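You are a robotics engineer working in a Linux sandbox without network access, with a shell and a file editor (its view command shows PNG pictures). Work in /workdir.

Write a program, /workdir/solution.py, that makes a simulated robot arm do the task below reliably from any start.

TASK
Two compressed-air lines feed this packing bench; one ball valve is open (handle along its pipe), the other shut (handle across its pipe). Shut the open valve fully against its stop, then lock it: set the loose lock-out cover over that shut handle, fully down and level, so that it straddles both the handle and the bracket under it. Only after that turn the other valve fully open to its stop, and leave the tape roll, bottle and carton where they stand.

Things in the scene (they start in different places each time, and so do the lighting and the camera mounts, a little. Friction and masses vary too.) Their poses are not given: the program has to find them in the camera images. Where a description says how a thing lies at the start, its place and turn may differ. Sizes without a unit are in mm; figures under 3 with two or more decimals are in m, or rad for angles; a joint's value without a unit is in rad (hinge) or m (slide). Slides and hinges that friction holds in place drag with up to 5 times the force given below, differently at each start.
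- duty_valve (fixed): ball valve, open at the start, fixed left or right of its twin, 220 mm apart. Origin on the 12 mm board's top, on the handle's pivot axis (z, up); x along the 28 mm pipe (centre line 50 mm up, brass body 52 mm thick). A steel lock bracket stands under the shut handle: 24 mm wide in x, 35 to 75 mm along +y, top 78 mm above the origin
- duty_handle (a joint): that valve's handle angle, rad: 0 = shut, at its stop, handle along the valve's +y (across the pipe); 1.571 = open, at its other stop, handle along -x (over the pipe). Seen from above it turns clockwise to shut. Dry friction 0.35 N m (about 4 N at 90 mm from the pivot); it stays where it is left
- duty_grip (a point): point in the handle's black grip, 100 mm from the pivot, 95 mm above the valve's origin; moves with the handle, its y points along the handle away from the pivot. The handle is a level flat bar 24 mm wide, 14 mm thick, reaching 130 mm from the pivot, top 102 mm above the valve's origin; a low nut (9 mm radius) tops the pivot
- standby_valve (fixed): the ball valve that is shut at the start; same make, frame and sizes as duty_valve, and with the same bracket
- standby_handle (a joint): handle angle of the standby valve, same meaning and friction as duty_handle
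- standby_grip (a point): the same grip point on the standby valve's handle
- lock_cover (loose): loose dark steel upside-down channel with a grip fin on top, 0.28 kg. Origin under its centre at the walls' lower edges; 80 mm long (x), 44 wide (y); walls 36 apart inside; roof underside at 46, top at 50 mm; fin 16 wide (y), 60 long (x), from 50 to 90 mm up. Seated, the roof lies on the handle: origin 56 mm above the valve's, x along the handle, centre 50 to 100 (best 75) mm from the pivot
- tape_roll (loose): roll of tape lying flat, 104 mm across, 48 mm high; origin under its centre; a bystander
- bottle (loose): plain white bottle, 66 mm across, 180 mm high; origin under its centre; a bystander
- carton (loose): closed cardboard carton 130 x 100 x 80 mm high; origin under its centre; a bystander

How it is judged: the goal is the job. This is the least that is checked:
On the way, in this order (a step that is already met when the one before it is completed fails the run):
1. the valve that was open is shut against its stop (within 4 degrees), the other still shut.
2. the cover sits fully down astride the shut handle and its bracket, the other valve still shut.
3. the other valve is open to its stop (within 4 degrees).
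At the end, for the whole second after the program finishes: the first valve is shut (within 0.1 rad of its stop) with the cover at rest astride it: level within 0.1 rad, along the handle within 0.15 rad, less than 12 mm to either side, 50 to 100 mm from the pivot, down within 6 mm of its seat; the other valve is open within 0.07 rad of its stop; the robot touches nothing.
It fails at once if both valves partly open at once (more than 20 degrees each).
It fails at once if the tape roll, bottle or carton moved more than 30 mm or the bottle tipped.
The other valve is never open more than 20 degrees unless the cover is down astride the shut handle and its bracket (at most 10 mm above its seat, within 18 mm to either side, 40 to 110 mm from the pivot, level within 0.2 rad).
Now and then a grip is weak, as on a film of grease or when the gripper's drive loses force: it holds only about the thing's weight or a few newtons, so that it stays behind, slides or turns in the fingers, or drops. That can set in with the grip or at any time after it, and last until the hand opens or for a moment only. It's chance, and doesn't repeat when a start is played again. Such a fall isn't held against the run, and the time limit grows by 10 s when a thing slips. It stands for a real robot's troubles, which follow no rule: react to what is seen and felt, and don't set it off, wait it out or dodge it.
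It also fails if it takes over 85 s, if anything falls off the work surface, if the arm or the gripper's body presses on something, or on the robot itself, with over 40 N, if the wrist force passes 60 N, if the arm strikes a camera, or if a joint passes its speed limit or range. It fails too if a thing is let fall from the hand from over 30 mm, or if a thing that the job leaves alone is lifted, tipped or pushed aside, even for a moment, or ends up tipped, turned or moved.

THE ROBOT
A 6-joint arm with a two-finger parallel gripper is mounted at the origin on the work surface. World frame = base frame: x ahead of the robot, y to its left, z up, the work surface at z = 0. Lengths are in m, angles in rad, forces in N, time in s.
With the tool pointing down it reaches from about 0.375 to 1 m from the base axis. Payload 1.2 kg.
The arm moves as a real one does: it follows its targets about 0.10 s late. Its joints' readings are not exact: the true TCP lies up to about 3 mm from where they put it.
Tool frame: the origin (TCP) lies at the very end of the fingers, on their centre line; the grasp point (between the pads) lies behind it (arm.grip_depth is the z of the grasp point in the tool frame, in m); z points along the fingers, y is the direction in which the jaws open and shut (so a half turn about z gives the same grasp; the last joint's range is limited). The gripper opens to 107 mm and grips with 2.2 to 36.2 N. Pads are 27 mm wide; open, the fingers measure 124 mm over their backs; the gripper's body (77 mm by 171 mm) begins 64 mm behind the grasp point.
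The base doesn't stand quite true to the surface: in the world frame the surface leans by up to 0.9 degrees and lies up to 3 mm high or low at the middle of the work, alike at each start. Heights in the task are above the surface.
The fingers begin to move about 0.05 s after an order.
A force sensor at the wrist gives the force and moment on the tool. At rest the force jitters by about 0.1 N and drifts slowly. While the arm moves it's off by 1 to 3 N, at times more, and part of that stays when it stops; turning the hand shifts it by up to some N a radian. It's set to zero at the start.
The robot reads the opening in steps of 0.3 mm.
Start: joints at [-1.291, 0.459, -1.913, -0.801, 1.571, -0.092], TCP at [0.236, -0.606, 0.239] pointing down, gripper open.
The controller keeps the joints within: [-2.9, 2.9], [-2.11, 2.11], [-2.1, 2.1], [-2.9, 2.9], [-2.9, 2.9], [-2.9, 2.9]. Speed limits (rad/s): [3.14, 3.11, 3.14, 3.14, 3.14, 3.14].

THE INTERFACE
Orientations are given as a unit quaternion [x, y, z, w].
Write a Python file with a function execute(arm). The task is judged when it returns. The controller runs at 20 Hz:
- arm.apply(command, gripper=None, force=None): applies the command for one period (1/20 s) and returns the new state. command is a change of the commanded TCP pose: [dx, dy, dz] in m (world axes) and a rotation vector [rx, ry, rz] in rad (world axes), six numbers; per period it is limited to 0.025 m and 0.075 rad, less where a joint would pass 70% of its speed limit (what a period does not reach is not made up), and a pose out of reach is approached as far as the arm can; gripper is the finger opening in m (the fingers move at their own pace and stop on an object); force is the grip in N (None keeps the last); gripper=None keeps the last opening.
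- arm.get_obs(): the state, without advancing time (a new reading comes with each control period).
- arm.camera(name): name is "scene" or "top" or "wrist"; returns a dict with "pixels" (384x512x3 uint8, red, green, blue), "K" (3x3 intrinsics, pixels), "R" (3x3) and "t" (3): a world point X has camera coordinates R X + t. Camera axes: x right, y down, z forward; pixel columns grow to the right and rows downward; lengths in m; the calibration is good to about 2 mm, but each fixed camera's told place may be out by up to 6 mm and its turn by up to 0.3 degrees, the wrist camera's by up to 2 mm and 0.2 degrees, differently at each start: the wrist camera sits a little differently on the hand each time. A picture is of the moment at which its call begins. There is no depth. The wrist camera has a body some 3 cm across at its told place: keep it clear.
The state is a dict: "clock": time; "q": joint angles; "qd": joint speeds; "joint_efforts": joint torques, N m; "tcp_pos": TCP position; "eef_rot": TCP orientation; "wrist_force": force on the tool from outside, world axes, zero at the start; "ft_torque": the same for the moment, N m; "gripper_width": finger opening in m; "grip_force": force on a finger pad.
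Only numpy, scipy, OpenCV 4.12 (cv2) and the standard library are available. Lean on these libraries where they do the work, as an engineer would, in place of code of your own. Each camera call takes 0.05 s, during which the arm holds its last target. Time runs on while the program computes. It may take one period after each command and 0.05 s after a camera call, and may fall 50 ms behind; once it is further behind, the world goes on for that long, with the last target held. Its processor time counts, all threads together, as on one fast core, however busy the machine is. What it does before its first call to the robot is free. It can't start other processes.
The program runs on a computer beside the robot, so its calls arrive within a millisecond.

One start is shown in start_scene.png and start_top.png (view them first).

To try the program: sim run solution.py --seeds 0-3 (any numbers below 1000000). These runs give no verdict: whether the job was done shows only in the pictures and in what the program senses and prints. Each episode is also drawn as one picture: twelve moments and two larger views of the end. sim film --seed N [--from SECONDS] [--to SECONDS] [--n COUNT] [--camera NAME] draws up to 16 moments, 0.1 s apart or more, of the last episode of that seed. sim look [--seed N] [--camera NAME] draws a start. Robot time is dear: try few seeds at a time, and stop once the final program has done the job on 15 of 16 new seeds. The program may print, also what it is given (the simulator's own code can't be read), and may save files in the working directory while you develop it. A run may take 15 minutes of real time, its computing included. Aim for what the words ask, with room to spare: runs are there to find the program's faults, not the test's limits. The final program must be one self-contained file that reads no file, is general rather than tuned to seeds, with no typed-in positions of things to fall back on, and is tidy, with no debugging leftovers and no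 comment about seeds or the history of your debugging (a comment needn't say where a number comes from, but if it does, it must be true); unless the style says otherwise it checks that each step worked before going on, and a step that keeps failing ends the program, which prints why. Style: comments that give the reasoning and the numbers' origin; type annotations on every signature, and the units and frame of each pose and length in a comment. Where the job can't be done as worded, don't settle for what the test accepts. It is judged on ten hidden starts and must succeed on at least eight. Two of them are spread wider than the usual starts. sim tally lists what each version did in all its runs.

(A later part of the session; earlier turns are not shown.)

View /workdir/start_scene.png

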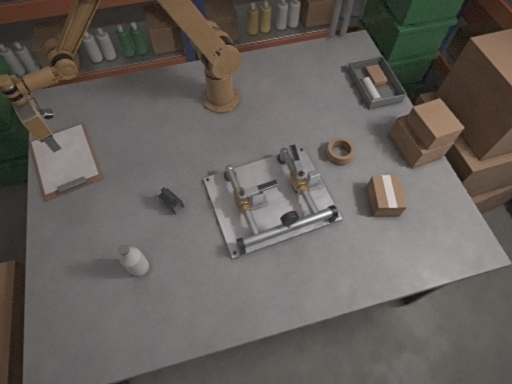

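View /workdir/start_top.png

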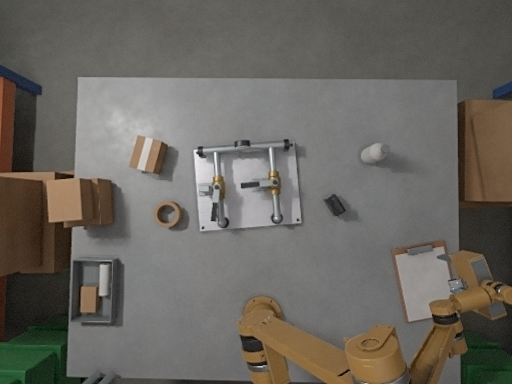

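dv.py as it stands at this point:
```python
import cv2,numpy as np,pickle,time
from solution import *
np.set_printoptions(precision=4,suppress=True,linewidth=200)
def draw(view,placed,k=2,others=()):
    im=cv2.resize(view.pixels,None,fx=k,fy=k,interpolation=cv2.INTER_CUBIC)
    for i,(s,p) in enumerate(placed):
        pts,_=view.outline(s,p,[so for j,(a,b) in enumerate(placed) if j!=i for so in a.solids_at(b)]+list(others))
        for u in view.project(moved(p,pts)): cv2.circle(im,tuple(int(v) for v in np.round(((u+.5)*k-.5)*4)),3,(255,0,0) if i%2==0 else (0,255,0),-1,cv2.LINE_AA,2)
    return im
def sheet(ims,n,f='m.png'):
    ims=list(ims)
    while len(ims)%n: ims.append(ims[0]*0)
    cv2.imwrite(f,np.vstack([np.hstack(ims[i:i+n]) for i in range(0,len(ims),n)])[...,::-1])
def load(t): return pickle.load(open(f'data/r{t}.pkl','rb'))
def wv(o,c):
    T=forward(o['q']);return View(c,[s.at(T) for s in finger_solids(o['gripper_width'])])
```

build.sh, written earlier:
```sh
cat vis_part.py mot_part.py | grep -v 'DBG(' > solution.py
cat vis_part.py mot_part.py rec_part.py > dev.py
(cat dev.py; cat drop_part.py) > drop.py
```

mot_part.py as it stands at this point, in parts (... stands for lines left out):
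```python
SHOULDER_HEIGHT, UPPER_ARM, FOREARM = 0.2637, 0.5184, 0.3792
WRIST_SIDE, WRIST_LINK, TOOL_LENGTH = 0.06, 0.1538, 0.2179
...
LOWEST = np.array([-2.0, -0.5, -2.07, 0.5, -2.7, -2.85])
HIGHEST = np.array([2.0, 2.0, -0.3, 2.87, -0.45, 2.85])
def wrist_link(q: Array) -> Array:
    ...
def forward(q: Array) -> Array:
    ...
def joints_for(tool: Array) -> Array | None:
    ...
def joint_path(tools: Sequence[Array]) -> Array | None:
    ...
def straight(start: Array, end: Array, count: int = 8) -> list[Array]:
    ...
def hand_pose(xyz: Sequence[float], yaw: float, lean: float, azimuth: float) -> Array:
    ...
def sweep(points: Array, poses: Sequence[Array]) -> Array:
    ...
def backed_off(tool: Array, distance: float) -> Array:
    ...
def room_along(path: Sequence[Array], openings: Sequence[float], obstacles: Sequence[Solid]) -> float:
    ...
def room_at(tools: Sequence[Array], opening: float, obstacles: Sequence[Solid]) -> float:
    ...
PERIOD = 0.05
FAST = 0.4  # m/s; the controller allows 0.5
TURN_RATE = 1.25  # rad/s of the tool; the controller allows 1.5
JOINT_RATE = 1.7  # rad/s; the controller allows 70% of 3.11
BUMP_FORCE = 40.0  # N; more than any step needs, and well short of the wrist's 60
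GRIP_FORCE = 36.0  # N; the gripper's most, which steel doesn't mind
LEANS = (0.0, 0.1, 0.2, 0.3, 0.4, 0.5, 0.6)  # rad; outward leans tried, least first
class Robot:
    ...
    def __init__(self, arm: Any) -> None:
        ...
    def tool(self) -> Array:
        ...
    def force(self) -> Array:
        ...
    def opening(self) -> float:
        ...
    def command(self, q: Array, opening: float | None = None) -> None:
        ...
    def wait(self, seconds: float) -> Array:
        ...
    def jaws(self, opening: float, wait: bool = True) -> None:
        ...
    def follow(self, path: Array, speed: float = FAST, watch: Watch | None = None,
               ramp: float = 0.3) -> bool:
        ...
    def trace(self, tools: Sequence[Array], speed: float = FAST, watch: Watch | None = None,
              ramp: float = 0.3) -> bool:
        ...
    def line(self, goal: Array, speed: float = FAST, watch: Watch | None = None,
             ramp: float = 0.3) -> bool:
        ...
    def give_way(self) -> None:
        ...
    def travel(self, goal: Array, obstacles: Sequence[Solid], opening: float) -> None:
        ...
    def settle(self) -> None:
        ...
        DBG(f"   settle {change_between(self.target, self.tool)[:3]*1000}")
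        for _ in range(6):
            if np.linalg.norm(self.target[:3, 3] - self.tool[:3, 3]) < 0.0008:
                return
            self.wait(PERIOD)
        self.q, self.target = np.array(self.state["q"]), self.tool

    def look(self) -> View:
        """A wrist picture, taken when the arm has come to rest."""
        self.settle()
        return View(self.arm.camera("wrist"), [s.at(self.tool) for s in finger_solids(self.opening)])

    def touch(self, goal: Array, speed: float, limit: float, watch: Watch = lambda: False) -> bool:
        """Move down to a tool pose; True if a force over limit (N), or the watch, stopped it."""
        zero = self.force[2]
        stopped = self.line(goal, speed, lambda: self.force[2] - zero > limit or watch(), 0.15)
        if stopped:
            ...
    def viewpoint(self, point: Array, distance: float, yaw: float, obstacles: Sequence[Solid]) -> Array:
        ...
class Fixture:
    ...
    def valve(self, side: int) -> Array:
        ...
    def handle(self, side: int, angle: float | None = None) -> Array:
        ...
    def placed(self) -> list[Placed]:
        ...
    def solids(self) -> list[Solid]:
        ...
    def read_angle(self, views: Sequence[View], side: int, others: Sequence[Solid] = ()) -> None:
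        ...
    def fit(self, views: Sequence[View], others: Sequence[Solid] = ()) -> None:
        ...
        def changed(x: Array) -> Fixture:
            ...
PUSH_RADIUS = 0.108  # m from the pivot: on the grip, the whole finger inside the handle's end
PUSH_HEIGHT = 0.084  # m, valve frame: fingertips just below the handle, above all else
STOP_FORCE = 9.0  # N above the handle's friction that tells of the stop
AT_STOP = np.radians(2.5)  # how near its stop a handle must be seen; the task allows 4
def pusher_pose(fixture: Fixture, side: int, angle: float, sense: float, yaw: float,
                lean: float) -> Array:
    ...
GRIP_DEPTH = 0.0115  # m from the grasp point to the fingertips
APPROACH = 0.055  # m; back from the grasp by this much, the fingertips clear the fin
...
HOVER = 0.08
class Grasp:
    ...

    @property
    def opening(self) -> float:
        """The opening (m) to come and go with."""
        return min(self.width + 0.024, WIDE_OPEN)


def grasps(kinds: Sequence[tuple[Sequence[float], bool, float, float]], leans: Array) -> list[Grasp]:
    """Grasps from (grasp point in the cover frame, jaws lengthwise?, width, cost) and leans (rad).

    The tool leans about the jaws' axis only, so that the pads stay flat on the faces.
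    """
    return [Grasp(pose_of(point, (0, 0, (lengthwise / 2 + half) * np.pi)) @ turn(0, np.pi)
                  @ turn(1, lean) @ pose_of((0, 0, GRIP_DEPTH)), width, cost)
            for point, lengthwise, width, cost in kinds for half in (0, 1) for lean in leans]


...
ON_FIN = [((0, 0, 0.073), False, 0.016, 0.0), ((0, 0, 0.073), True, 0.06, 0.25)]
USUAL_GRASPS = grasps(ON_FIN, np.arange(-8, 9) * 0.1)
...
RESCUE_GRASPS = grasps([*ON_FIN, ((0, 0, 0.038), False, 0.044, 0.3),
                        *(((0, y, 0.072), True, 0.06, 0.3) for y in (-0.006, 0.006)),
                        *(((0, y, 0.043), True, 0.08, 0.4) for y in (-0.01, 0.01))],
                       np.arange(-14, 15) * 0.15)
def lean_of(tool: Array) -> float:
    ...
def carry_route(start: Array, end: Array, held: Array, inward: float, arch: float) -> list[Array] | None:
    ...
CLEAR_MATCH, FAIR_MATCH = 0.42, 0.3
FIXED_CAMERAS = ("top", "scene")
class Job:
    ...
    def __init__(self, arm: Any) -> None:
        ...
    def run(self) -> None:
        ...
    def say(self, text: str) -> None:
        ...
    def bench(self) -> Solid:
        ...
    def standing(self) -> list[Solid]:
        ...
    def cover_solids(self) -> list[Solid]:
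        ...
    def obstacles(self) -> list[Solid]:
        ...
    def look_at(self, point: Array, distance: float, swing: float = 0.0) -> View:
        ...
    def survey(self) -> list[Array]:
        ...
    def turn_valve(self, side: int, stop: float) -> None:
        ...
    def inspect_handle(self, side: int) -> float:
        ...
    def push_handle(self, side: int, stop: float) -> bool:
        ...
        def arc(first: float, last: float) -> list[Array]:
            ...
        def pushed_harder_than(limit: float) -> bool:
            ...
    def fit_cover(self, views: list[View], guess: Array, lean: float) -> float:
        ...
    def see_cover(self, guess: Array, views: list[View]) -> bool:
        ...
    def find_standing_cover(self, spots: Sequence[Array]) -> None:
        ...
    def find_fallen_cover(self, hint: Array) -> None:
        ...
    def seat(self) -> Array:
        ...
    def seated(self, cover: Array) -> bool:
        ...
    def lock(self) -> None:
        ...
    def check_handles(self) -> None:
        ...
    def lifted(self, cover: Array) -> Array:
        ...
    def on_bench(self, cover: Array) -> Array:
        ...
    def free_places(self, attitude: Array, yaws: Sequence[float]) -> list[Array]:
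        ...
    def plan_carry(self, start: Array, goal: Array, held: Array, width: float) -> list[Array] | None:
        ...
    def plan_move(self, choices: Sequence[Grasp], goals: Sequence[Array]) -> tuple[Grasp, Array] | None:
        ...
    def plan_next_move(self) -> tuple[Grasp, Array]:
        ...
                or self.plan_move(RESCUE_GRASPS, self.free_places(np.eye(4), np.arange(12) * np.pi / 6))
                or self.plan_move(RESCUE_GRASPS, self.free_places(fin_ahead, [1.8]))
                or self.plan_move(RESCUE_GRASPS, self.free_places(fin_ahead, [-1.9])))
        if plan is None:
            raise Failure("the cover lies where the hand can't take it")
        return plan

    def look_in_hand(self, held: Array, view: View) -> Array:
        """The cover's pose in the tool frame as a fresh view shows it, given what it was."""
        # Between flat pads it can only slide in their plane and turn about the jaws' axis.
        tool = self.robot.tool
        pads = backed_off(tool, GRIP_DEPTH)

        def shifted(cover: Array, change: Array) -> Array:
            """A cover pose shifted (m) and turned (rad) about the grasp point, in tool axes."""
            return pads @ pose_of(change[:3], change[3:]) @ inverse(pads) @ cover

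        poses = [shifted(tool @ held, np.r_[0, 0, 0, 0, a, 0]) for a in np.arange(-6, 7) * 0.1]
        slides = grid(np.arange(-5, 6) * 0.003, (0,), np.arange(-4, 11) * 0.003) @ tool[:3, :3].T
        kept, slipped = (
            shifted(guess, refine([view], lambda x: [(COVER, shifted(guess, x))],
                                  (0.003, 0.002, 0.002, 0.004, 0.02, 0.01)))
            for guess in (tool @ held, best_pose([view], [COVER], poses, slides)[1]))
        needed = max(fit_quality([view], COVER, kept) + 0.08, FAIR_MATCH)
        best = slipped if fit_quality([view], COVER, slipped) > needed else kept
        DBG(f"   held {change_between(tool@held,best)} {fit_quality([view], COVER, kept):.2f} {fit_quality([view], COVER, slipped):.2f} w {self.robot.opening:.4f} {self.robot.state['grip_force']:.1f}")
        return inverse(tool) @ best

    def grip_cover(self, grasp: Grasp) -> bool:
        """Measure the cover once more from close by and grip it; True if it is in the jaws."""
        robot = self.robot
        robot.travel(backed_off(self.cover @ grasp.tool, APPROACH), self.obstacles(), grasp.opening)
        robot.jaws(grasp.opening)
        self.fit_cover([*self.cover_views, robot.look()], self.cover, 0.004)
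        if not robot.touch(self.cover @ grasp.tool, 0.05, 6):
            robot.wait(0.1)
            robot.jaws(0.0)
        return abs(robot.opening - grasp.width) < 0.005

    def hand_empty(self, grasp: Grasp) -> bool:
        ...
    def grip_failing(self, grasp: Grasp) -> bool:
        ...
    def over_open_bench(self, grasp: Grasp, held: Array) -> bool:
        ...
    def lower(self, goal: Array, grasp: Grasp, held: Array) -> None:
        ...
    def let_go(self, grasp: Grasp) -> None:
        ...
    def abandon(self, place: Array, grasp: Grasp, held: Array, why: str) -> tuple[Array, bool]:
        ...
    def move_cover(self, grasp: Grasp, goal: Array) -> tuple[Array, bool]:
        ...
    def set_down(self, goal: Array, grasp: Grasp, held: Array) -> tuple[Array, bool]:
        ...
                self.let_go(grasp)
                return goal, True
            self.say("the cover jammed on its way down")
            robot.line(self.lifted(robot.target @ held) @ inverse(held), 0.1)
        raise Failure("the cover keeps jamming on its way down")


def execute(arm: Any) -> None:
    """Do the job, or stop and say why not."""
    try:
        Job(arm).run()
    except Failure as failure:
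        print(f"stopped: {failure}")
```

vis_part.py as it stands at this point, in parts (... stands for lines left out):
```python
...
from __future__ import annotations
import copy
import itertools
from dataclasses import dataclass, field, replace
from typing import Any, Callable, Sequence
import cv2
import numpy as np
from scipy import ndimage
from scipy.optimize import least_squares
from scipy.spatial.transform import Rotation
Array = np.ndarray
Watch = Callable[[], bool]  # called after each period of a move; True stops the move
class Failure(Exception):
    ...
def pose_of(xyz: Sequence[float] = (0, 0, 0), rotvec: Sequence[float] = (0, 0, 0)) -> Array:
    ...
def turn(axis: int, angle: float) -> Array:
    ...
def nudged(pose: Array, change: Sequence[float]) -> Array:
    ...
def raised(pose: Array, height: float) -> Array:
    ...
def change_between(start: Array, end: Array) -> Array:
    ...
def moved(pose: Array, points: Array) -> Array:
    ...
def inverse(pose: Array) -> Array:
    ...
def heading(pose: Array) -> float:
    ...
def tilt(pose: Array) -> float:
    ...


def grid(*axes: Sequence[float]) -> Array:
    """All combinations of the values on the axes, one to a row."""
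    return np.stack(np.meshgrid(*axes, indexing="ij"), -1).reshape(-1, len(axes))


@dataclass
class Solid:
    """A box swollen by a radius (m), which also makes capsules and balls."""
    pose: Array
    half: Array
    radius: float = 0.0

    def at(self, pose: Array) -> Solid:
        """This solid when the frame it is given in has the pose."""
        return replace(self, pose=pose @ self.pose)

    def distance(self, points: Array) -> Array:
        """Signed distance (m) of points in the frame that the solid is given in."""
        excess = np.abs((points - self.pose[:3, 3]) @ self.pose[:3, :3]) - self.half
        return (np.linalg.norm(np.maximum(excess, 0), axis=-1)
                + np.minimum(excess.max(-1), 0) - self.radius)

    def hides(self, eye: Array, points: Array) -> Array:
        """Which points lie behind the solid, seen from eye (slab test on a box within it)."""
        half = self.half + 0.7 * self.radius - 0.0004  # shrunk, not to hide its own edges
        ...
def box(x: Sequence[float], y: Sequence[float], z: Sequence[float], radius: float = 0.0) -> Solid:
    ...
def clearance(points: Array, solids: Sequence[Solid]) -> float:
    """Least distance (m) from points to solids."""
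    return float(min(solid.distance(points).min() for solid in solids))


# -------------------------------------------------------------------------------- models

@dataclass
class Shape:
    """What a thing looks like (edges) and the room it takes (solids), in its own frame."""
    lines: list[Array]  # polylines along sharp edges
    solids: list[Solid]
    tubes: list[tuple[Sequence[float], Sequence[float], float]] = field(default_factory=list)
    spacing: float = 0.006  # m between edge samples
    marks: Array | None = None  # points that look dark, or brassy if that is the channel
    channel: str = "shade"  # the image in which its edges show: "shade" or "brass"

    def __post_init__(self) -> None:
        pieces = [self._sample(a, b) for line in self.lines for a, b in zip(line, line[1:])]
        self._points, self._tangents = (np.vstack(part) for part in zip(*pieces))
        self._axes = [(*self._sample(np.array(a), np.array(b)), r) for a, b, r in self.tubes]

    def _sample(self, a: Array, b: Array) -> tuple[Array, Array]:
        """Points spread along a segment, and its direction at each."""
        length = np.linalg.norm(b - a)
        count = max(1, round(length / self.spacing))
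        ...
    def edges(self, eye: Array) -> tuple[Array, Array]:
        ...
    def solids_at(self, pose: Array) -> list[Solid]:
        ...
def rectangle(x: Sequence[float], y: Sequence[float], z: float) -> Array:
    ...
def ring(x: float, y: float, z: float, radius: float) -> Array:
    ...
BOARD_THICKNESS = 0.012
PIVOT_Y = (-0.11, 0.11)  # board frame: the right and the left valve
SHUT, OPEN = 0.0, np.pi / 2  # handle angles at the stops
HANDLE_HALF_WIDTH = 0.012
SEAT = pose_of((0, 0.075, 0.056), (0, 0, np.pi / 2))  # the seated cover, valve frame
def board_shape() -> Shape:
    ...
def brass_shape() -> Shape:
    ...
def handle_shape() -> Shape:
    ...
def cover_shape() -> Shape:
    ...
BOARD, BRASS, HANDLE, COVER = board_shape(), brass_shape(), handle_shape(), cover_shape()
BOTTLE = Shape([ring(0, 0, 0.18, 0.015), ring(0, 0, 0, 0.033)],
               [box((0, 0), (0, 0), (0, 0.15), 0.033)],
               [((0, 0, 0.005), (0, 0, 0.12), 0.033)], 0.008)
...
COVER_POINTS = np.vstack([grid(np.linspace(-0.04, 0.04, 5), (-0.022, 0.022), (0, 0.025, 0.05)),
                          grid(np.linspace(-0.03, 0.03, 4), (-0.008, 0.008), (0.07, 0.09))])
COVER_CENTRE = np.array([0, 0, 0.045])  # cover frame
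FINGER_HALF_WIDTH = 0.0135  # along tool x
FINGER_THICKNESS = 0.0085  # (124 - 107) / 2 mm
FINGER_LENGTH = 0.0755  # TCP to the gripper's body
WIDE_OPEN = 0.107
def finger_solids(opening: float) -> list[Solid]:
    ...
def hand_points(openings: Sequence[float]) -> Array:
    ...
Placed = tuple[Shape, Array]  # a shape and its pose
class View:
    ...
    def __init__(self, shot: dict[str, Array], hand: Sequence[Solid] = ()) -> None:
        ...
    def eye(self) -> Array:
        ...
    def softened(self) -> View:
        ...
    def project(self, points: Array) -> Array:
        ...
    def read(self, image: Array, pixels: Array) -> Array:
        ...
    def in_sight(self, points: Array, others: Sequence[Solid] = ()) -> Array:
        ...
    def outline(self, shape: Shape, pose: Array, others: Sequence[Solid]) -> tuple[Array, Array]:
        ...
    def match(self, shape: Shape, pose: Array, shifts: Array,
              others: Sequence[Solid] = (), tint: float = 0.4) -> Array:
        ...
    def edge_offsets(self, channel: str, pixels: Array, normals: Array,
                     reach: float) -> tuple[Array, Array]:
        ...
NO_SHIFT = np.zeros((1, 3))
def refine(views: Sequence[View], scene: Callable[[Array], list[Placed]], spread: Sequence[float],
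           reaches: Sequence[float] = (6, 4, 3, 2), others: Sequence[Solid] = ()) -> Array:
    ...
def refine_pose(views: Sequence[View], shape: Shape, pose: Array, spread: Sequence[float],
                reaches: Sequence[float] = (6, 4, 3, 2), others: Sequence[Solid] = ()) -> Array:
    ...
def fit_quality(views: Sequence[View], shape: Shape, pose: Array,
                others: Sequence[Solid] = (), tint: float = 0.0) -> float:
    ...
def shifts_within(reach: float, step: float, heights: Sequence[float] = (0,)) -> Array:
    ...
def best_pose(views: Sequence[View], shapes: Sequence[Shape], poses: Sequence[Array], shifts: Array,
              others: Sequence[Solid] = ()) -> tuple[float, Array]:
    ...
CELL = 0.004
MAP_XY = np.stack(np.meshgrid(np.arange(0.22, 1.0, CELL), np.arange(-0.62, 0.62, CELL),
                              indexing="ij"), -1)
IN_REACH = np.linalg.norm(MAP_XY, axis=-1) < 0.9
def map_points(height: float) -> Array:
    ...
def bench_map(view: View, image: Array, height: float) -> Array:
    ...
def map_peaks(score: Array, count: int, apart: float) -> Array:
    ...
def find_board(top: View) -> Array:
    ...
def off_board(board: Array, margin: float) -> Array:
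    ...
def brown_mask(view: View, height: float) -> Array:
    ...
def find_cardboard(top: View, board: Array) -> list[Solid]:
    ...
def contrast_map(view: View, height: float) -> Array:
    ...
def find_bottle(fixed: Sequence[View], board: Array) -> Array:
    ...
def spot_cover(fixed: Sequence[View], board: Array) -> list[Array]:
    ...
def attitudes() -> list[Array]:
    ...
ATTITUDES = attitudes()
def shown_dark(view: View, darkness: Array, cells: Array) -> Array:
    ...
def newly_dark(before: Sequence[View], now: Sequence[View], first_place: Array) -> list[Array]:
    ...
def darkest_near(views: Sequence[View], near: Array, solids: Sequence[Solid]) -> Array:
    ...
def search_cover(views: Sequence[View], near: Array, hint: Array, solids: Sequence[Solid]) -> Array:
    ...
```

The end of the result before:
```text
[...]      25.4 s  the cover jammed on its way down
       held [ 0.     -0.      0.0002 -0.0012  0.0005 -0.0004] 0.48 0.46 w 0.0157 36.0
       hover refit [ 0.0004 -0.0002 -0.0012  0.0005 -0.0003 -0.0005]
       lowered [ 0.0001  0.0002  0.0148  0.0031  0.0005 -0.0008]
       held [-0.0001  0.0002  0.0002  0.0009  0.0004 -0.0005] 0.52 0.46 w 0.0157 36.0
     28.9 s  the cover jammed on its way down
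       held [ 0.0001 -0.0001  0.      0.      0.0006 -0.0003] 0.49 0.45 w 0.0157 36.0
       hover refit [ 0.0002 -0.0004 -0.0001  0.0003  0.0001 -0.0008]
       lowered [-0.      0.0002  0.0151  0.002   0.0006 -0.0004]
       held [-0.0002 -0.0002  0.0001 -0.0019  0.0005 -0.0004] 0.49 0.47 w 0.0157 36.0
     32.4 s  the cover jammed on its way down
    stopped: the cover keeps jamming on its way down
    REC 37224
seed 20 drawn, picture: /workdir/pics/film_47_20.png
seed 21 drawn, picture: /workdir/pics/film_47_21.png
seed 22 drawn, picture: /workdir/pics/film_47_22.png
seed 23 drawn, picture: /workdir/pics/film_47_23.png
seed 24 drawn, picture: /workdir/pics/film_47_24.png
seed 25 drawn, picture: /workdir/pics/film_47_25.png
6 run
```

```bash
cd /workdir; python3 - <<'E'
from dv import *
r=load(37224);W=[(o,c) for n,o,c in r['cam'] if n=='wrist']
print([round(o['clock'],1) for o,c in W], min(o['grip_force'] for o in r['obs'] if o['clock']>19))
sheet([cv2.resize(W[i][1]['pixels'],None,fx=2,fy=2,interpolation=cv2.INTER_CUBIC) for i in (5,6,7,8)],2)
E
```

View /workdir/m.png

```text
[0.0, 5.3, 14.2, 16.0, 17.4, 20.5, 22.9, 25.4, 26.6, 28.9, 30.2, 32.4] 1.2972322851419449
```

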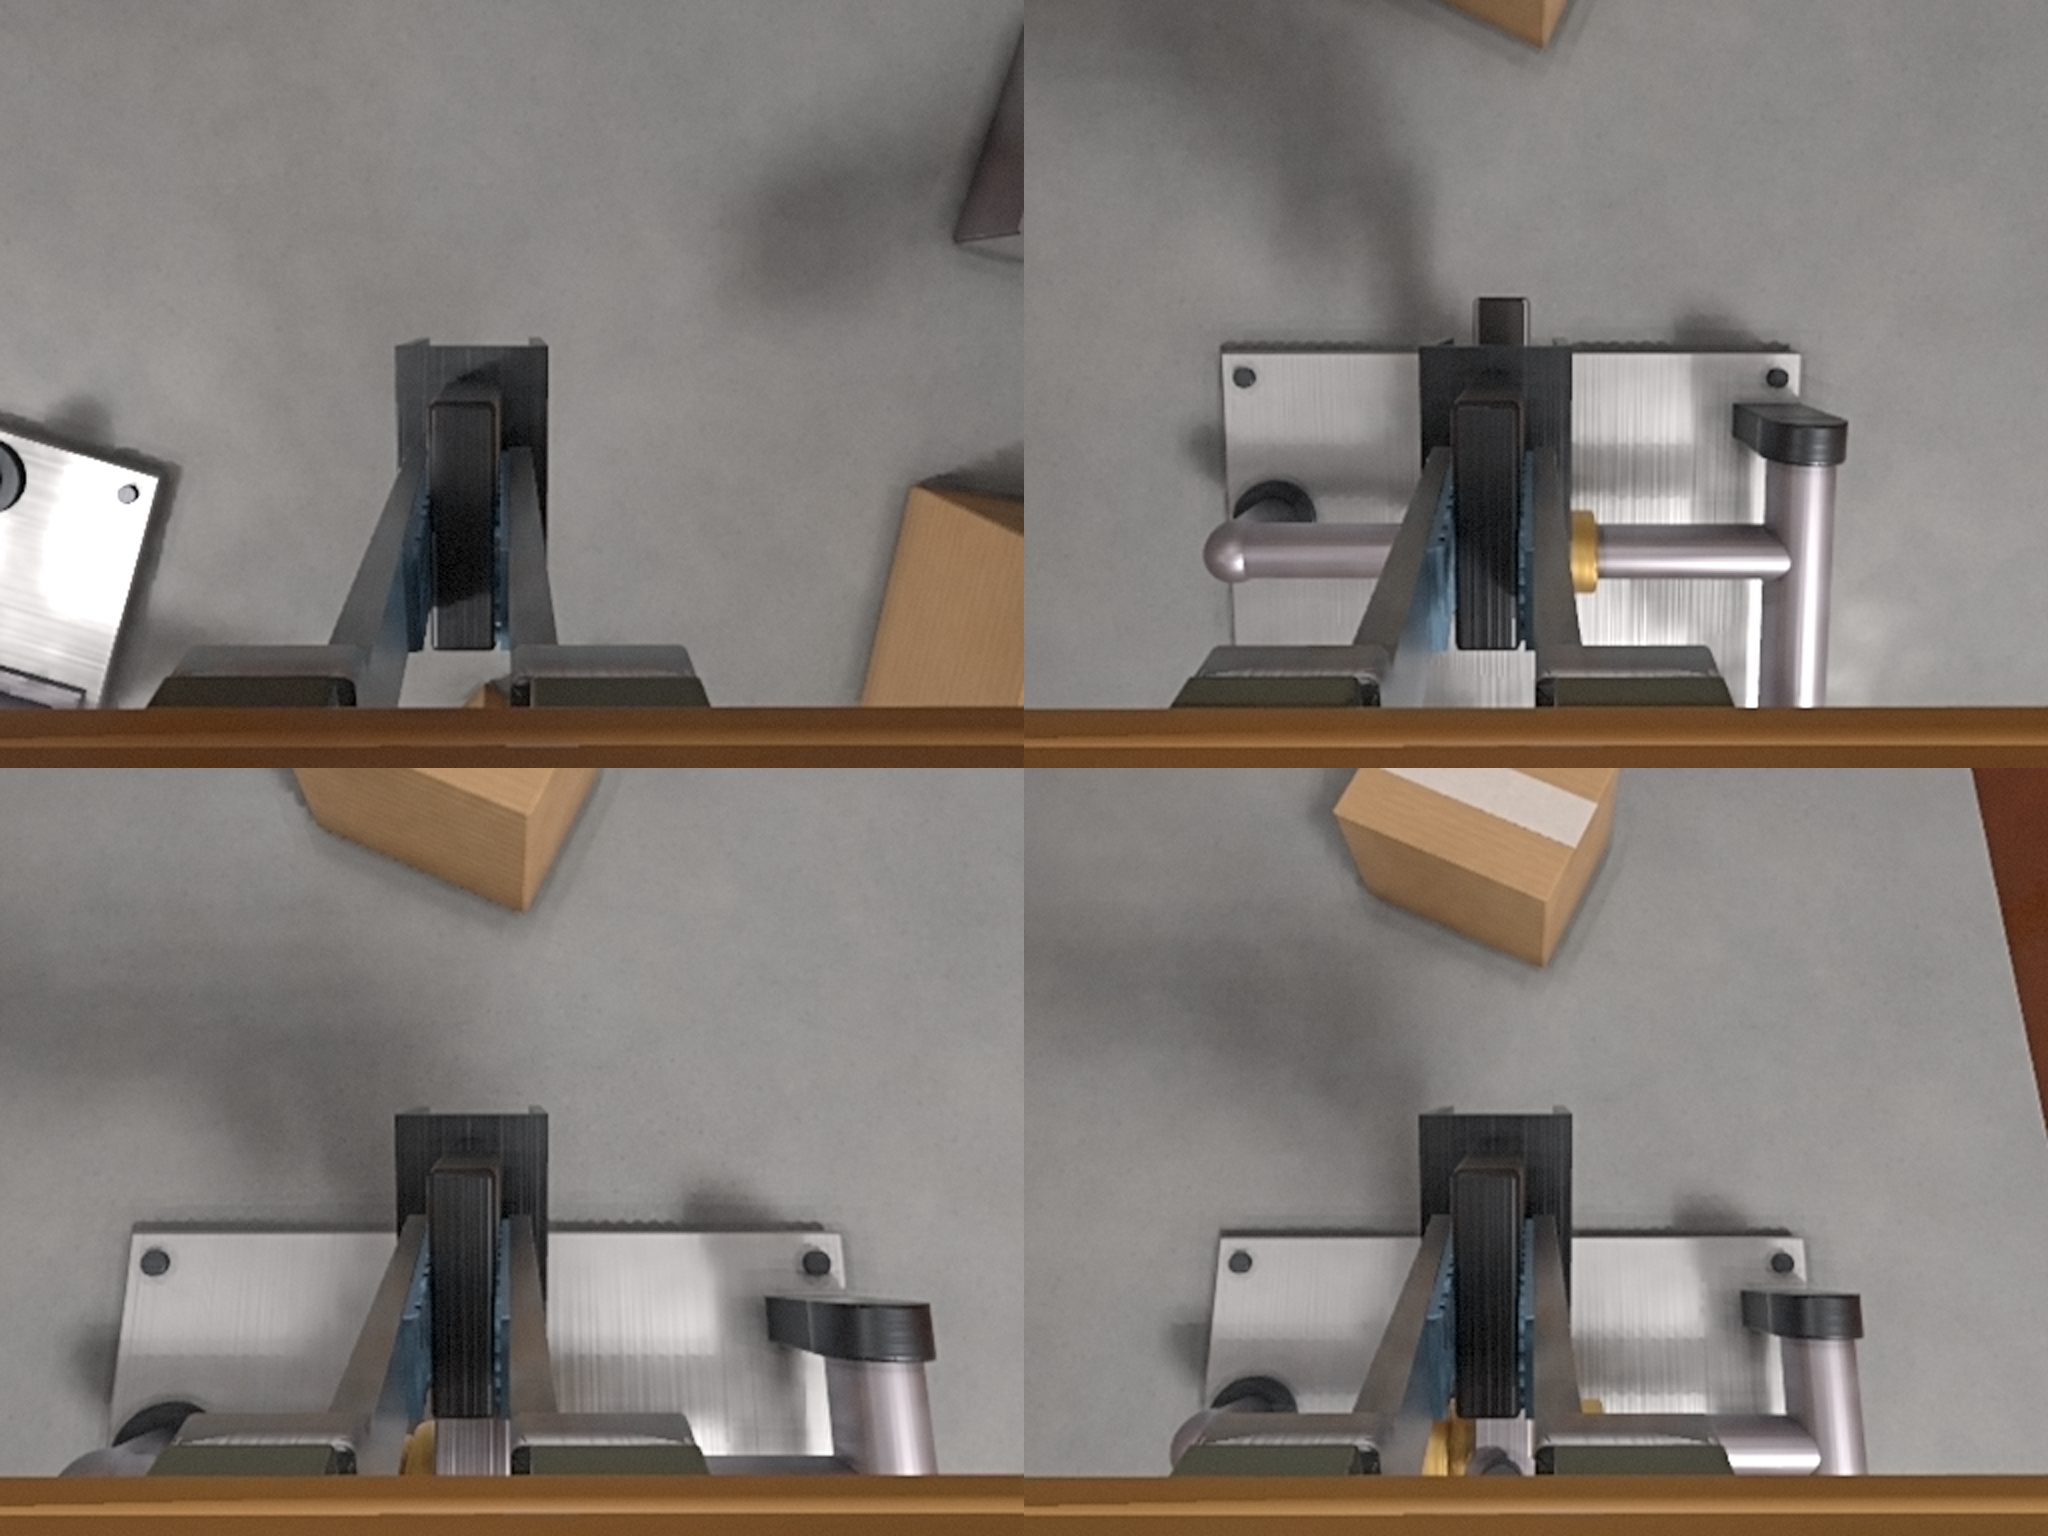

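```bash
cd /workdir; python3 - <<'E'
s=open('vis_part.py').read()
def rep(a,b):
    global s
    assert s.count(a)==1,(a,s.count(a))
    s=s.replace(a,b)
s+='''

def slide_between(first: View, first_cover: Array, later: View, later_cover: Array) -> float:
    """How far (m) the held cover has slid down between two wrist views.

    The poses are those it has in each if it has not slid. Sliding moves it along the picture's
    columns, so only edges that cross them count, and only as far as the first view shows them.
    """
    def strength(view: View, points: Array) -> Array:
        """Strength (0 to 1) of row-wise edges within a pixel of world points (m x n x 3)."""
        across = ndimage.maximum_filter1d(np.abs(view.slopes["shade"][..., 1]), 3, axis=0)
        return np.tanh(view.read(across, view.project(points)) / 0.08)

    points, normals = first.outline(COVER, first_cover, ())
    weights = (strength(first, moved(first_cover, points)[None])[0] * normals[:, 1]) ** 2
    slides = np.arange(0, 0.028, 0.001)
    scores = strength(later, moved(later_cover, points) - np.outer(slides, (0, 0, 1))[:, None]) @ weights
    DBG(f"   slide {slides[scores.argmax()]} {scores[0]/weights.sum():.2f} {scores.max()/weights.sum():.2f}")
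    return float(slides[scores.argmax()]) if scores.max() > scores[0] + 0.2 * weights.sum() else 0.0
'''
open('vis_part.py','w').write(s)
s=open('mot_part.py').read()
a=s.index("    def look_in_hand");b=s.index("    def grip_cover")
s=s[:a]+s[b:]
rep('''def grasps(kinds''','''@dataclass
class Hold:
    """The cover as it was gripped."""
    grasp: Grasp
    cover: Array  # its measured pose, tool frame
    view: View  # the wrist picture of that moment
    tool: Array  # and the tool's pose in the world then

    def slide(self, view: View, tool: Array) -> float:
        """How far (m) it has slid down since, by a view taken at a tool pose."""
        return slide_between(self.view, self.tool @ self.cover, view, tool @ self.cover)


def grasps(kinds''')
a=s.index("    def grip_cover");b=s.index("def execute")
s=s[:a]+'''    def grip_cover(self, grasp: Grasp) -> Hold | None:
        """Measure the cover once more from close by and grip it; None if the jaws miss it."""
        robot = self.robot
        robot.travel(backed_off(self.cover @ grasp.tool, APPROACH), self.obstacles(), grasp.opening)
        robot.jaws(grasp.opening)
        self.fit_cover([*self.cover_views, robot.look()], self.cover, 0.004)
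        if robot.touch(self.cover @ grasp.tool, 0.05, 6):
            return None
        robot.wait(0.1)
        robot.jaws(0.0)
        if abs(robot.opening - grasp.width) > 0.005:
            return None
        # Closing the jaws shifts the cover a little, so see where it has ended up.
        view, tool, planned = robot.snap(), robot.tool, inverse(grasp.tool)
        change = refine([view], lambda x: [(COVER, tool @ nudged(planned, x))],
                        (0.002, 0.002, 0.001, 0.004, 0.004, 0.01))
        DBG(f"   held {change} {fit_quality([view], COVER, tool @ nudged(planned, change)):.2f}")
        return Hold(grasp, nudged(planned, change), view, tool)

    def hand_empty(self, hold: Hold) -> bool:
        """Whether the jaws have closed past where the cover should be."""
        return self.robot.opening < hold.grasp.width - 0.006

    def grip_failing(self, hold: Hold) -> bool:
        """Whether the cover is gone or the pads have lost much of their force."""
        return self.hand_empty(hold) or self.robot.state["grip_force"] < 0.6 * GRIP_FORCE

    def over_open_bench(self, hold: Hold) -> bool:
        """Whether the held cover could be stood down just where it is."""
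        below, standing = self.on_bench(self.robot.target @ hold.cover), self.standing()
        return (tilt(below) < 0.15 and clearance(moved(below, COVER_POINTS), standing) > 0.02
                and room_at([below @ inverse(hold.cover)], hold.grasp.opening, standing) > 0.008)

    def lower(self, goal: Array, hold: Hold) -> float:
        """Bring the cover down on a pose until it bears or slips out; returns the height left (m)."""
        robot, place = self.robot, goal @ inverse(hold.cover)
        height = robot.target[2, 3] - place[2, 3]
        # (m above the place, m/s). The walls reach the handle's top 46 mm above the seat; from
        # there a jam is noticed below 25 N (the arm yields some 4 N a mm and lags 0.1 s). The
        # last stage ends before fingers that slide down the fin would reach the roof.
        for level, speed in ((height, 0.1), (0.056, 0.1), (0.005, 0.035), (-0.007, 0.012)):
            if level <= height and robot.touch(raised(place, level), speed, 5,
                                               lambda: self.hand_empty(hold)):
                break
        return float(robot.tool[2, 3] - place[2, 3])

    def let_go(self, grasp: Grasp) -> None:
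        """Open the jaws and draw the fingers back, as far as the arm's reach allows."""
        self.robot.jaws(grasp.opening)
        for distance in (APPROACH, APPROACH / 2):
            if joints_for(backed_off(self.robot.target, distance)) is not None:
                self.robot.line(backed_off(self.robot.target, distance))
                return

    def abandon(self, place: Array, hold: Hold, why: str) -> tuple[Array, bool]:
        """Give up a grip, putting the cover down at a pose if it is still in the hand."""
        self.say(why)
        self.robot.wait(0.1)
        if not self.hand_empty(hold):
            self.lower(place, hold)
        # If it slid out less than 60 mm up, it had some 30 mm to fall, and stays as it was.
        fell = self.hand_empty(hold) and (self.robot.tool @ hold.cover)[2, 3] > place[2, 3] + 0.06
        if not fell:
            self.let_go(hold.grasp)
        return place, not fell

    def move_cover(self, grasp: Grasp, goal: Array) -> tuple[Array, bool]:
        """Take the cover to a goal pose.

        Returns the pose at which it should now be, and whether that is sure rather than a guess.
        """
        robot = self.robot
        hold = self.grip_cover(grasp)
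        if hold is None:
            self.say("the jaws missed the cover")
            self.let_go(grasp)
            return self.cover, False
        start, self.cover = robot.target @ hold.cover, None
        if robot.line(self.lifted(start) @ inverse(hold.cover), 0.2, lambda: self.grip_failing(hold)):
            return self.abandon(start, hold, "the grip failed while lifting")
        if hold.slide(robot.look(), robot.tool) > 0.004 or self.grip_failing(hold):
            return self.abandon(start, hold, "the cover is slipping")
        route = self.plan_carry(robot.target @ hold.cover, goal, hold.cover, grasp.width)
        if route is None:
            return self.abandon(start, hold, "the cover can't be carried as it sits in the hand")
        # With a failing grip the open bench is the place to stop; over the pipes, it is better
        # to press on to the seat.
        if robot.trace([pose @ inverse(hold.cover) for pose in route], 0.25,
                       lambda: self.hand_empty(hold)
                       or (self.grip_failing(hold) and self.over_open_bench(hold))):
            return self.abandon(self.on_bench(robot.target @ hold.cover), hold,
                                "the grip failed on the way")
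        return self.set_down(goal, hold)

    def set_down(self, goal: Array, hold: Hold) -> tuple[Array, bool]:
        """Lower the cover on to a pose from above it, and let go only when it is down."""
        robot, to_seat = self.robot, self.seated(goal)
        on_board = inverse(self.fixture.board) @ goal
        # If the walls come down on the handle, try again a little to either side (m).
        for aside in (0.0, 0.004, -0.004):
            view = robot.look()
            if to_seat and not self.hand_empty(hold):
                # Measuring the valve with the hand turned as it is now cancels the error of the
                # camera's mount, which the cover's pose in the hand has as well.
                self.fixture.fit([view], COVER.solids_at(robot.tool @ hold.cover))
                DBG(f"   hover refit {change_between(goal,self.fixture.board @ on_board)}")
                goal = self.fixture.board @ on_board
            # A cover that has slid down bears so much sooner, and needs the slow stage sooner.
            slide = hold.slide(view, robot.tool)
            left = 0.0 if self.hand_empty(hold) else self.lower(goal @ pose_of((0, aside, slide)), hold)
            DBG(f"   lowered {left:.4f}")
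            if self.hand_empty(hold):
                self.say("the cover slipped out above its place")
            elif to_seat and left > 0.03:  # more than an unseen slide can explain
                self.say("the cover jammed on its way down")
                robot.line(self.lifted(goal) @ inverse(hold.cover), 0.1)
                continue
            sure = not self.hand_empty(hold)
            self.let_go(hold.grasp)
            return goal, sure
        raise Failure("the cover keeps jamming on its way down")


'''+s[b:]
rep('''    def look(self) -> View:
        """A wrist picture, taken when the arm has come to rest."""
        self.settle()
        return View(self.arm.camera("wrist"), [s.at(self.tool) for s in finger_solids(self.opening)])
''','''    def snap(self) -> View:
        """A wrist picture, for when the arm is at rest already."""
        return View(self.arm.camera("wrist"), [s.at(self.tool) for s in finger_solids(self.opening)])

    def look(self) -> View:
        """A wrist picture, taken once the arm has come to rest."""
        self.settle()
        return self.snap()
''')
open('mot_part.py','w').write(s)
E
cat > slide_part.py <<'E'

# development only: first grip is retaken higher behind the program's back (as a slide);
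# the second set-down is aimed off to the side once (as a jam)
_g=Job.grip_cover; _l=Job.lower; ST={}
_i=Job.__init__
def init(s,arm): _i(s,arm); ST.clear()
Job.__init__=init
def g(self,grasp):
    h=_g(self,grasp)
    if h and 'g' not in ST:
        ST['g']=1; r=self.robot; r.jaws(grasp.width+.01); r.line(raised(r.target,.009),.05); r.wait(.15); r.jaws(0); print('FORCED SLIDE 9 mm')
    return h
def l(self,goal,hold):
    if self.seated(goal) and 'l' not in ST:
        ST['l']=1; goal=goal@pose_of((0,.010,0)); print('FORCED JAM')
    return _l(self,goal,hold)
Job.grip_cover=g; Job.lower=l
E
echo '(cat dev.py; cat slide_part.py) > slide.py' >> build.sh; sh build.sh
cat > t14.py <<'E'
from dv import *
import dev,glob
for f in sorted(glob.glob('data/r*.pkl')):
    r=pickle.load(open(f,'rb'));W=[(o,c) for n,o,c in r['cam'] if n=='wrist' and o['grip_force']>30 and o['gripper_width']>.01]
    if len(W)<2 or abs(W[0][0]['gripper_width']-W[1][0]['gripper_width'])>.002: continue
    vs=[wv(*w) for w in W[:2]];T=[forward(w[0]['q']) for w in W[:2]];w=W[0][0]['gripper_width']
    c=[g for g in USUAL_GRASPS if abs(g.width-w)<.003 and tilt(T[0]@inverse(g.tool))<.06]
    if not c: continue
    p=inverse(c[0].tool);p=nudged(p,refine(vs[:1],lambda x:[(COVER,T[0]@nudged(p,x))],(0.002,0.002,0.001,0.004,0.004,0.01)))
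    print(f,w,end=' ');dev.slide_between(vs[0],T[0]@p,vs[1],T[1]@p)
E
python3 t14.py; sim run slide.py --seeds 25-26 | grep -v -E "push lean|inspect" | cut -c1-180;  sim run slide.py --seeds 7 | grep -v -E "push lean|inspect" | cut -c1-180
```

```text
data/r19050.pkl 0.015745000000000002    slide 0.0 0.93 0.93
data/r20236.pkl 0.015745000000000002    slide 0.0 0.79 0.79
data/r37224.pkl 0.015745000000000002    slide 0.0 0.82 0.82
data/r38862.pkl 0.015745000000000002    slide 0.0 0.95 0.95
data/r44579.pkl 0.01608    slide 0.0 0.83 0.83
data/r50694.pkl 0.015745000000000002    slide 0.001 0.85 0.86
data/r72921.pkl 0.059965000000000004    slide 0.0 0.83 0.83
data/r76007.pkl 0.015745000000000002    slide 0.001 0.83 0.83
data/r78223.pkl 0.015745000000000002    slide 0.0 0.79 0.79
data/r82372.pkl 0.015745000000000002    slide 0.003 0.98 0.99
data/r88574.pkl 0.015745000000000002    slide 0.001 0.88 0.88
data/r89666.pkl 0.059965000000000004    slide 0.0 0.89 0.89
data/r90142.pkl 0.015745000000000002    slide 0.001 0.90 0.92
data/r90625.pkl 0.015745000000000002    slide 0.0 0.73 0.73
data/r90895.pkl 0.015745000000000002    slide 0.001 0.75 0.78
data/r94558.pkl 0.015745000000000002    slide 0.0 0.85 0.85
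seed 25: ran (43.15 s, 1.7 s of it while the program computed)
  peaks (forces smoothed over 0.04 s; joint_speed as a share of its limit): {'wrist_N': 19.88, 'joint_speed': 0.45}
  printed:
      5.3 s  the left valve is the open one
       [ 0.6446 -0.0408  0.0178] [0.0134 1.517 ] 0.73 0.54
     14.2 s  shut: felt the stop, and the handle is seen within 0.6 degrees of it
       cover [ 0.3783  0.3576 -0.    ] tilt 0.011 moved [-0.0006 -0.0004 -0.0011 -0.0002 -0.      0.0052] [0.44]
       grasp 0.016 [-0.1987  0.     -0.9801] goal [0.6514 0.1442 0.0731] tilt 0.01 t 16.1
       cover [ 0.379   0.3581 -0.0017] tilt 0.011 moved [ 0.0006  0.0005 -0.0017 -0.0002 -0.0008 -0.003 ] [0.42, 0.5]
       held [-0.0008 -0.0008 -0.0001  0.0003 -0.     -0.0004] 0.42
    FORCED SLIDE 9 mm
       slide 0.006 0.87 0.91
       hover refit [-0.0024  0.0008  0.0005  0.0007 -0.0038  0.0008]
       slide 0.005 0.88 0.90
    FORCED JAM
       lowered 0.0523
     25.0 s  the cover jammed on its way down
       hover refit [-0.0008 -0.0001  0.0001  0.0003 -0.0047  0.001 ]
       slide 0.003 0.88 0.89
       lowered 0.0063
       cover [0.6537 0.1442 0.0778] tilt 0.045 moved [ 0.0015 -0.0007  0.0041 -0.0187 -0.0226 -0.0059] [0.32, 0.4]
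       cover [0.6551 0.1446 0.0726] tilt 0.027 moved [ 0.0009 -0.0003 -0.0011 -0.0139 -0.0056 -0.0017] [0.22, 0.47, 0.35]
     32.9 s  locked: the cover is seen down astride the handle
     41.8 s  open: felt the stop, and the handle is seen within 0.1 degrees of it
    REC 37224
seed 26: ran (58.65 s, 2.45 s of it while the program computed)
  peaks (forces smoothed over 0.04 s; joint_speed as a share of its limit): {'wrist_N': 20.8, 'joint_speed': 0.48}
  printed:
      5.6 s  the right valve is the open one
       [0.6063 0.0395 0.0169] [1.4307 0.0176] 0.81 0.52
     13.9 s  shut: felt the stop, and the handle is seen within 0.4 degrees of it
       cover [ 0.5587 -0.3023  0.0052] tilt 0.013 moved [-0.0002  0.0007 -0.0006 -0.0004  0.0001  0.013 ] [0.52]
       grasp 0.016 [ 0. -0. -1.] goal [0.6083 0.0047 0.0732] tilt 0.01 t 15.2
       cover [ 0.5585 -0.3021  0.006 ] tilt 0.013 moved [-0.0002  0.0001  0.0009 -0.0004 -0.0002  0.0069] [0.52, 0.11]
       held [-0.0027 -0.0002 -0.      0.0007  0.     -0.0013] 0.43
    FORCED SLIDE 9 mm
       slide 0.009000000000000001 0.55 0.88
     22.0 s  the cover is slipping
       cover [ 0.5592 -0.3029  0.0113] tilt 0.025 moved [ 0.     -0.0004 -0.0037  0.0106 -0.0128 -0.0253] [0.36, 0.39]
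       cover [ 0.5603 -0.3024  0.0113] tilt 0.027 moved [ 0.0012  0.0001 -0.0038  0.0054 -0.0155 -0.0035] [0.27, 0.44, 0.35]
       grasp 0.016 [ 0. -0. -1.] goal [0.6083 0.0047 0.0732] tilt 0.01 t 30.6
       cover [ 0.5595 -0.3025  0.0104] tilt 0.028 moved [-0.0008 -0.0001 -0.0009  0.0002 -0.001  -0.0194] [0.35, 0.4, 0.31, 0.36]
       held [-0.0015 -0.0001  0.0002  0.0003 -0.0002 -0.001 ] 0.41
       slide 0.001 0.90 0.90
       hover refit [-0.0032 -0.0017  0.0008 -0.0003 -0.0014 -0.0014]
       slide 0.0 0.95 0.95
    FORCED JAM
       lowered 0.0496
     40.4 s  the cover jammed on its way down
       hover refit [-0.0003 -0.     -0.0005 -0.0002 -0.0005  0.0006]
       slide 0.0 0.93 0.93
       lowered 0.0042
       cover [0.6056 0.0037 0.0733] tilt 0.067 moved [ 0.0029  0.0007 -0.0001  0.028  -0.0469 -0.001 ] [0.18, 0.59]
       cover [0.6031 0.0063 0.0744] tilt 0.025 moved [ 0.0003  0.0014  0.001   0.0112 -0.0078 -0.0111] [0.14, 0.45, 0.48]
     48.5 s  locked: the cover is seen down astride the handle
     57.3 s  open: felt the stop, and the handle is seen within 0.7 degrees of it
    REC 7380
seed 25 drawn, picture: /workdir/pics/film_49_25.png
seed 26 drawn, picture: /workdir/pics/film_49_26.png
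2 run
seed 7: ran (56.64 s, 2.34 s of it while the program computed)
  peaks (forces smoothed over 0.04 s; joint_speed as a share of its limit): {'wrist_N': 20.07, 'joint_speed': 0.48}
  printed:
      5.7 s  the left valve is the open one
       [ 0.6682 -0.0861  0.0181] [0.0445 1.4248] 0.76 0.56
     14.2 s  shut: felt the stop, and the handle is seen within 0.2 degrees of it
       cover [0.4097 0.2411 0.0009] tilt 0.016 moved [ 0.0007 -0.0008 -0.0005  0.0013 -0.0015  0.0056] [0.54]
       grasp 0.06 [ 0.     -0.0998 -0.995 ] goal [0.6818 0.0979 0.0733] tilt 0.02 t 15.7
       cover [0.4097 0.2416 0.0014] tilt 0.018 moved [ 0.      0.0005  0.0005  0.0034 -0.0029  0.001 ] [0.53, 0.52]
       held [-0.0012 -0.0007 -0.0003 -0.0003  0.0006  0.0001] 0.61
    FORCED SLIDE 9 mm
       slide 0.01 0.46 0.91
     21.4 s  the cover is slipping
       cover [0.4098 0.2412 0.0042] tilt 0.018 moved [ 0.0008  0.0017 -0.0067  0.0094  0.0029  0.0028] [0.56, 0.53]
       grasp 0.06 [ 0.     -0.0998 -0.995 ] goal [0.6818 0.0979 0.0733] tilt 0.02 t 27.3
       cover [0.4098 0.2413 0.0048] tilt 0.017 moved [-0.      0.0001  0.0006  0.0004  0.0009  0.0011] [0.56, 0.53, 0.55]
       held [-0.     -0.0011 -0.      0.      0.0009 -0.0021] 0.60
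     30.7 s  the grip failed while lifting
       cover [0.4105 0.2409 0.004 ] tilt 0.022 moved [ 0.0001  0.0005 -0.0008  0.0045 -0.0035  0.0018] [0.53, 0.5]
       grasp 0.06 [ 0.     -0.0998 -0.995 ] goal [0.6818 0.0979 0.0733] tilt 0.02 t 34.1
       cover [0.4104 0.2409 0.0048] tilt 0.020 moved [-0.0001 -0.      0.0008 -0.0003  0.0015  0.0007] [0.52, 0.49, 0.55]
       held [-0.     -0.0012 -0.0002  0.0001  0.0016 -0.0028] 0.60
       slide 0.001 0.92 0.94
       hover refit [ 0.0004  0.0007  0.0003 -0.0013  0.0002 -0.0011]
       slide 0.0 0.89 0.89
    FORCED JAM
       lowered 0.0491
     41.5 s  the cover jammed on its way down
       hover refit [-0.0001 -0.     -0.     -0.0002  0.0003 -0.0003]
       slide 0.001 0.87 0.87
       lowered 0.0034
       cover [0.6796 0.0991 0.0724] tilt 0.024 moved [ 0.0016  0.0005 -0.0012  0.     -0.0084 -0.0054] [0.51, 0.52]
     47.1 s  locked: the cover is seen down astride the handle
     55.2 s  open: felt the stop, and the handle is seen within 0.2 degrees of it
    REC 72921
seed 7 drawn, picture: /workdir/pics/film_50_7.png
1 run
```

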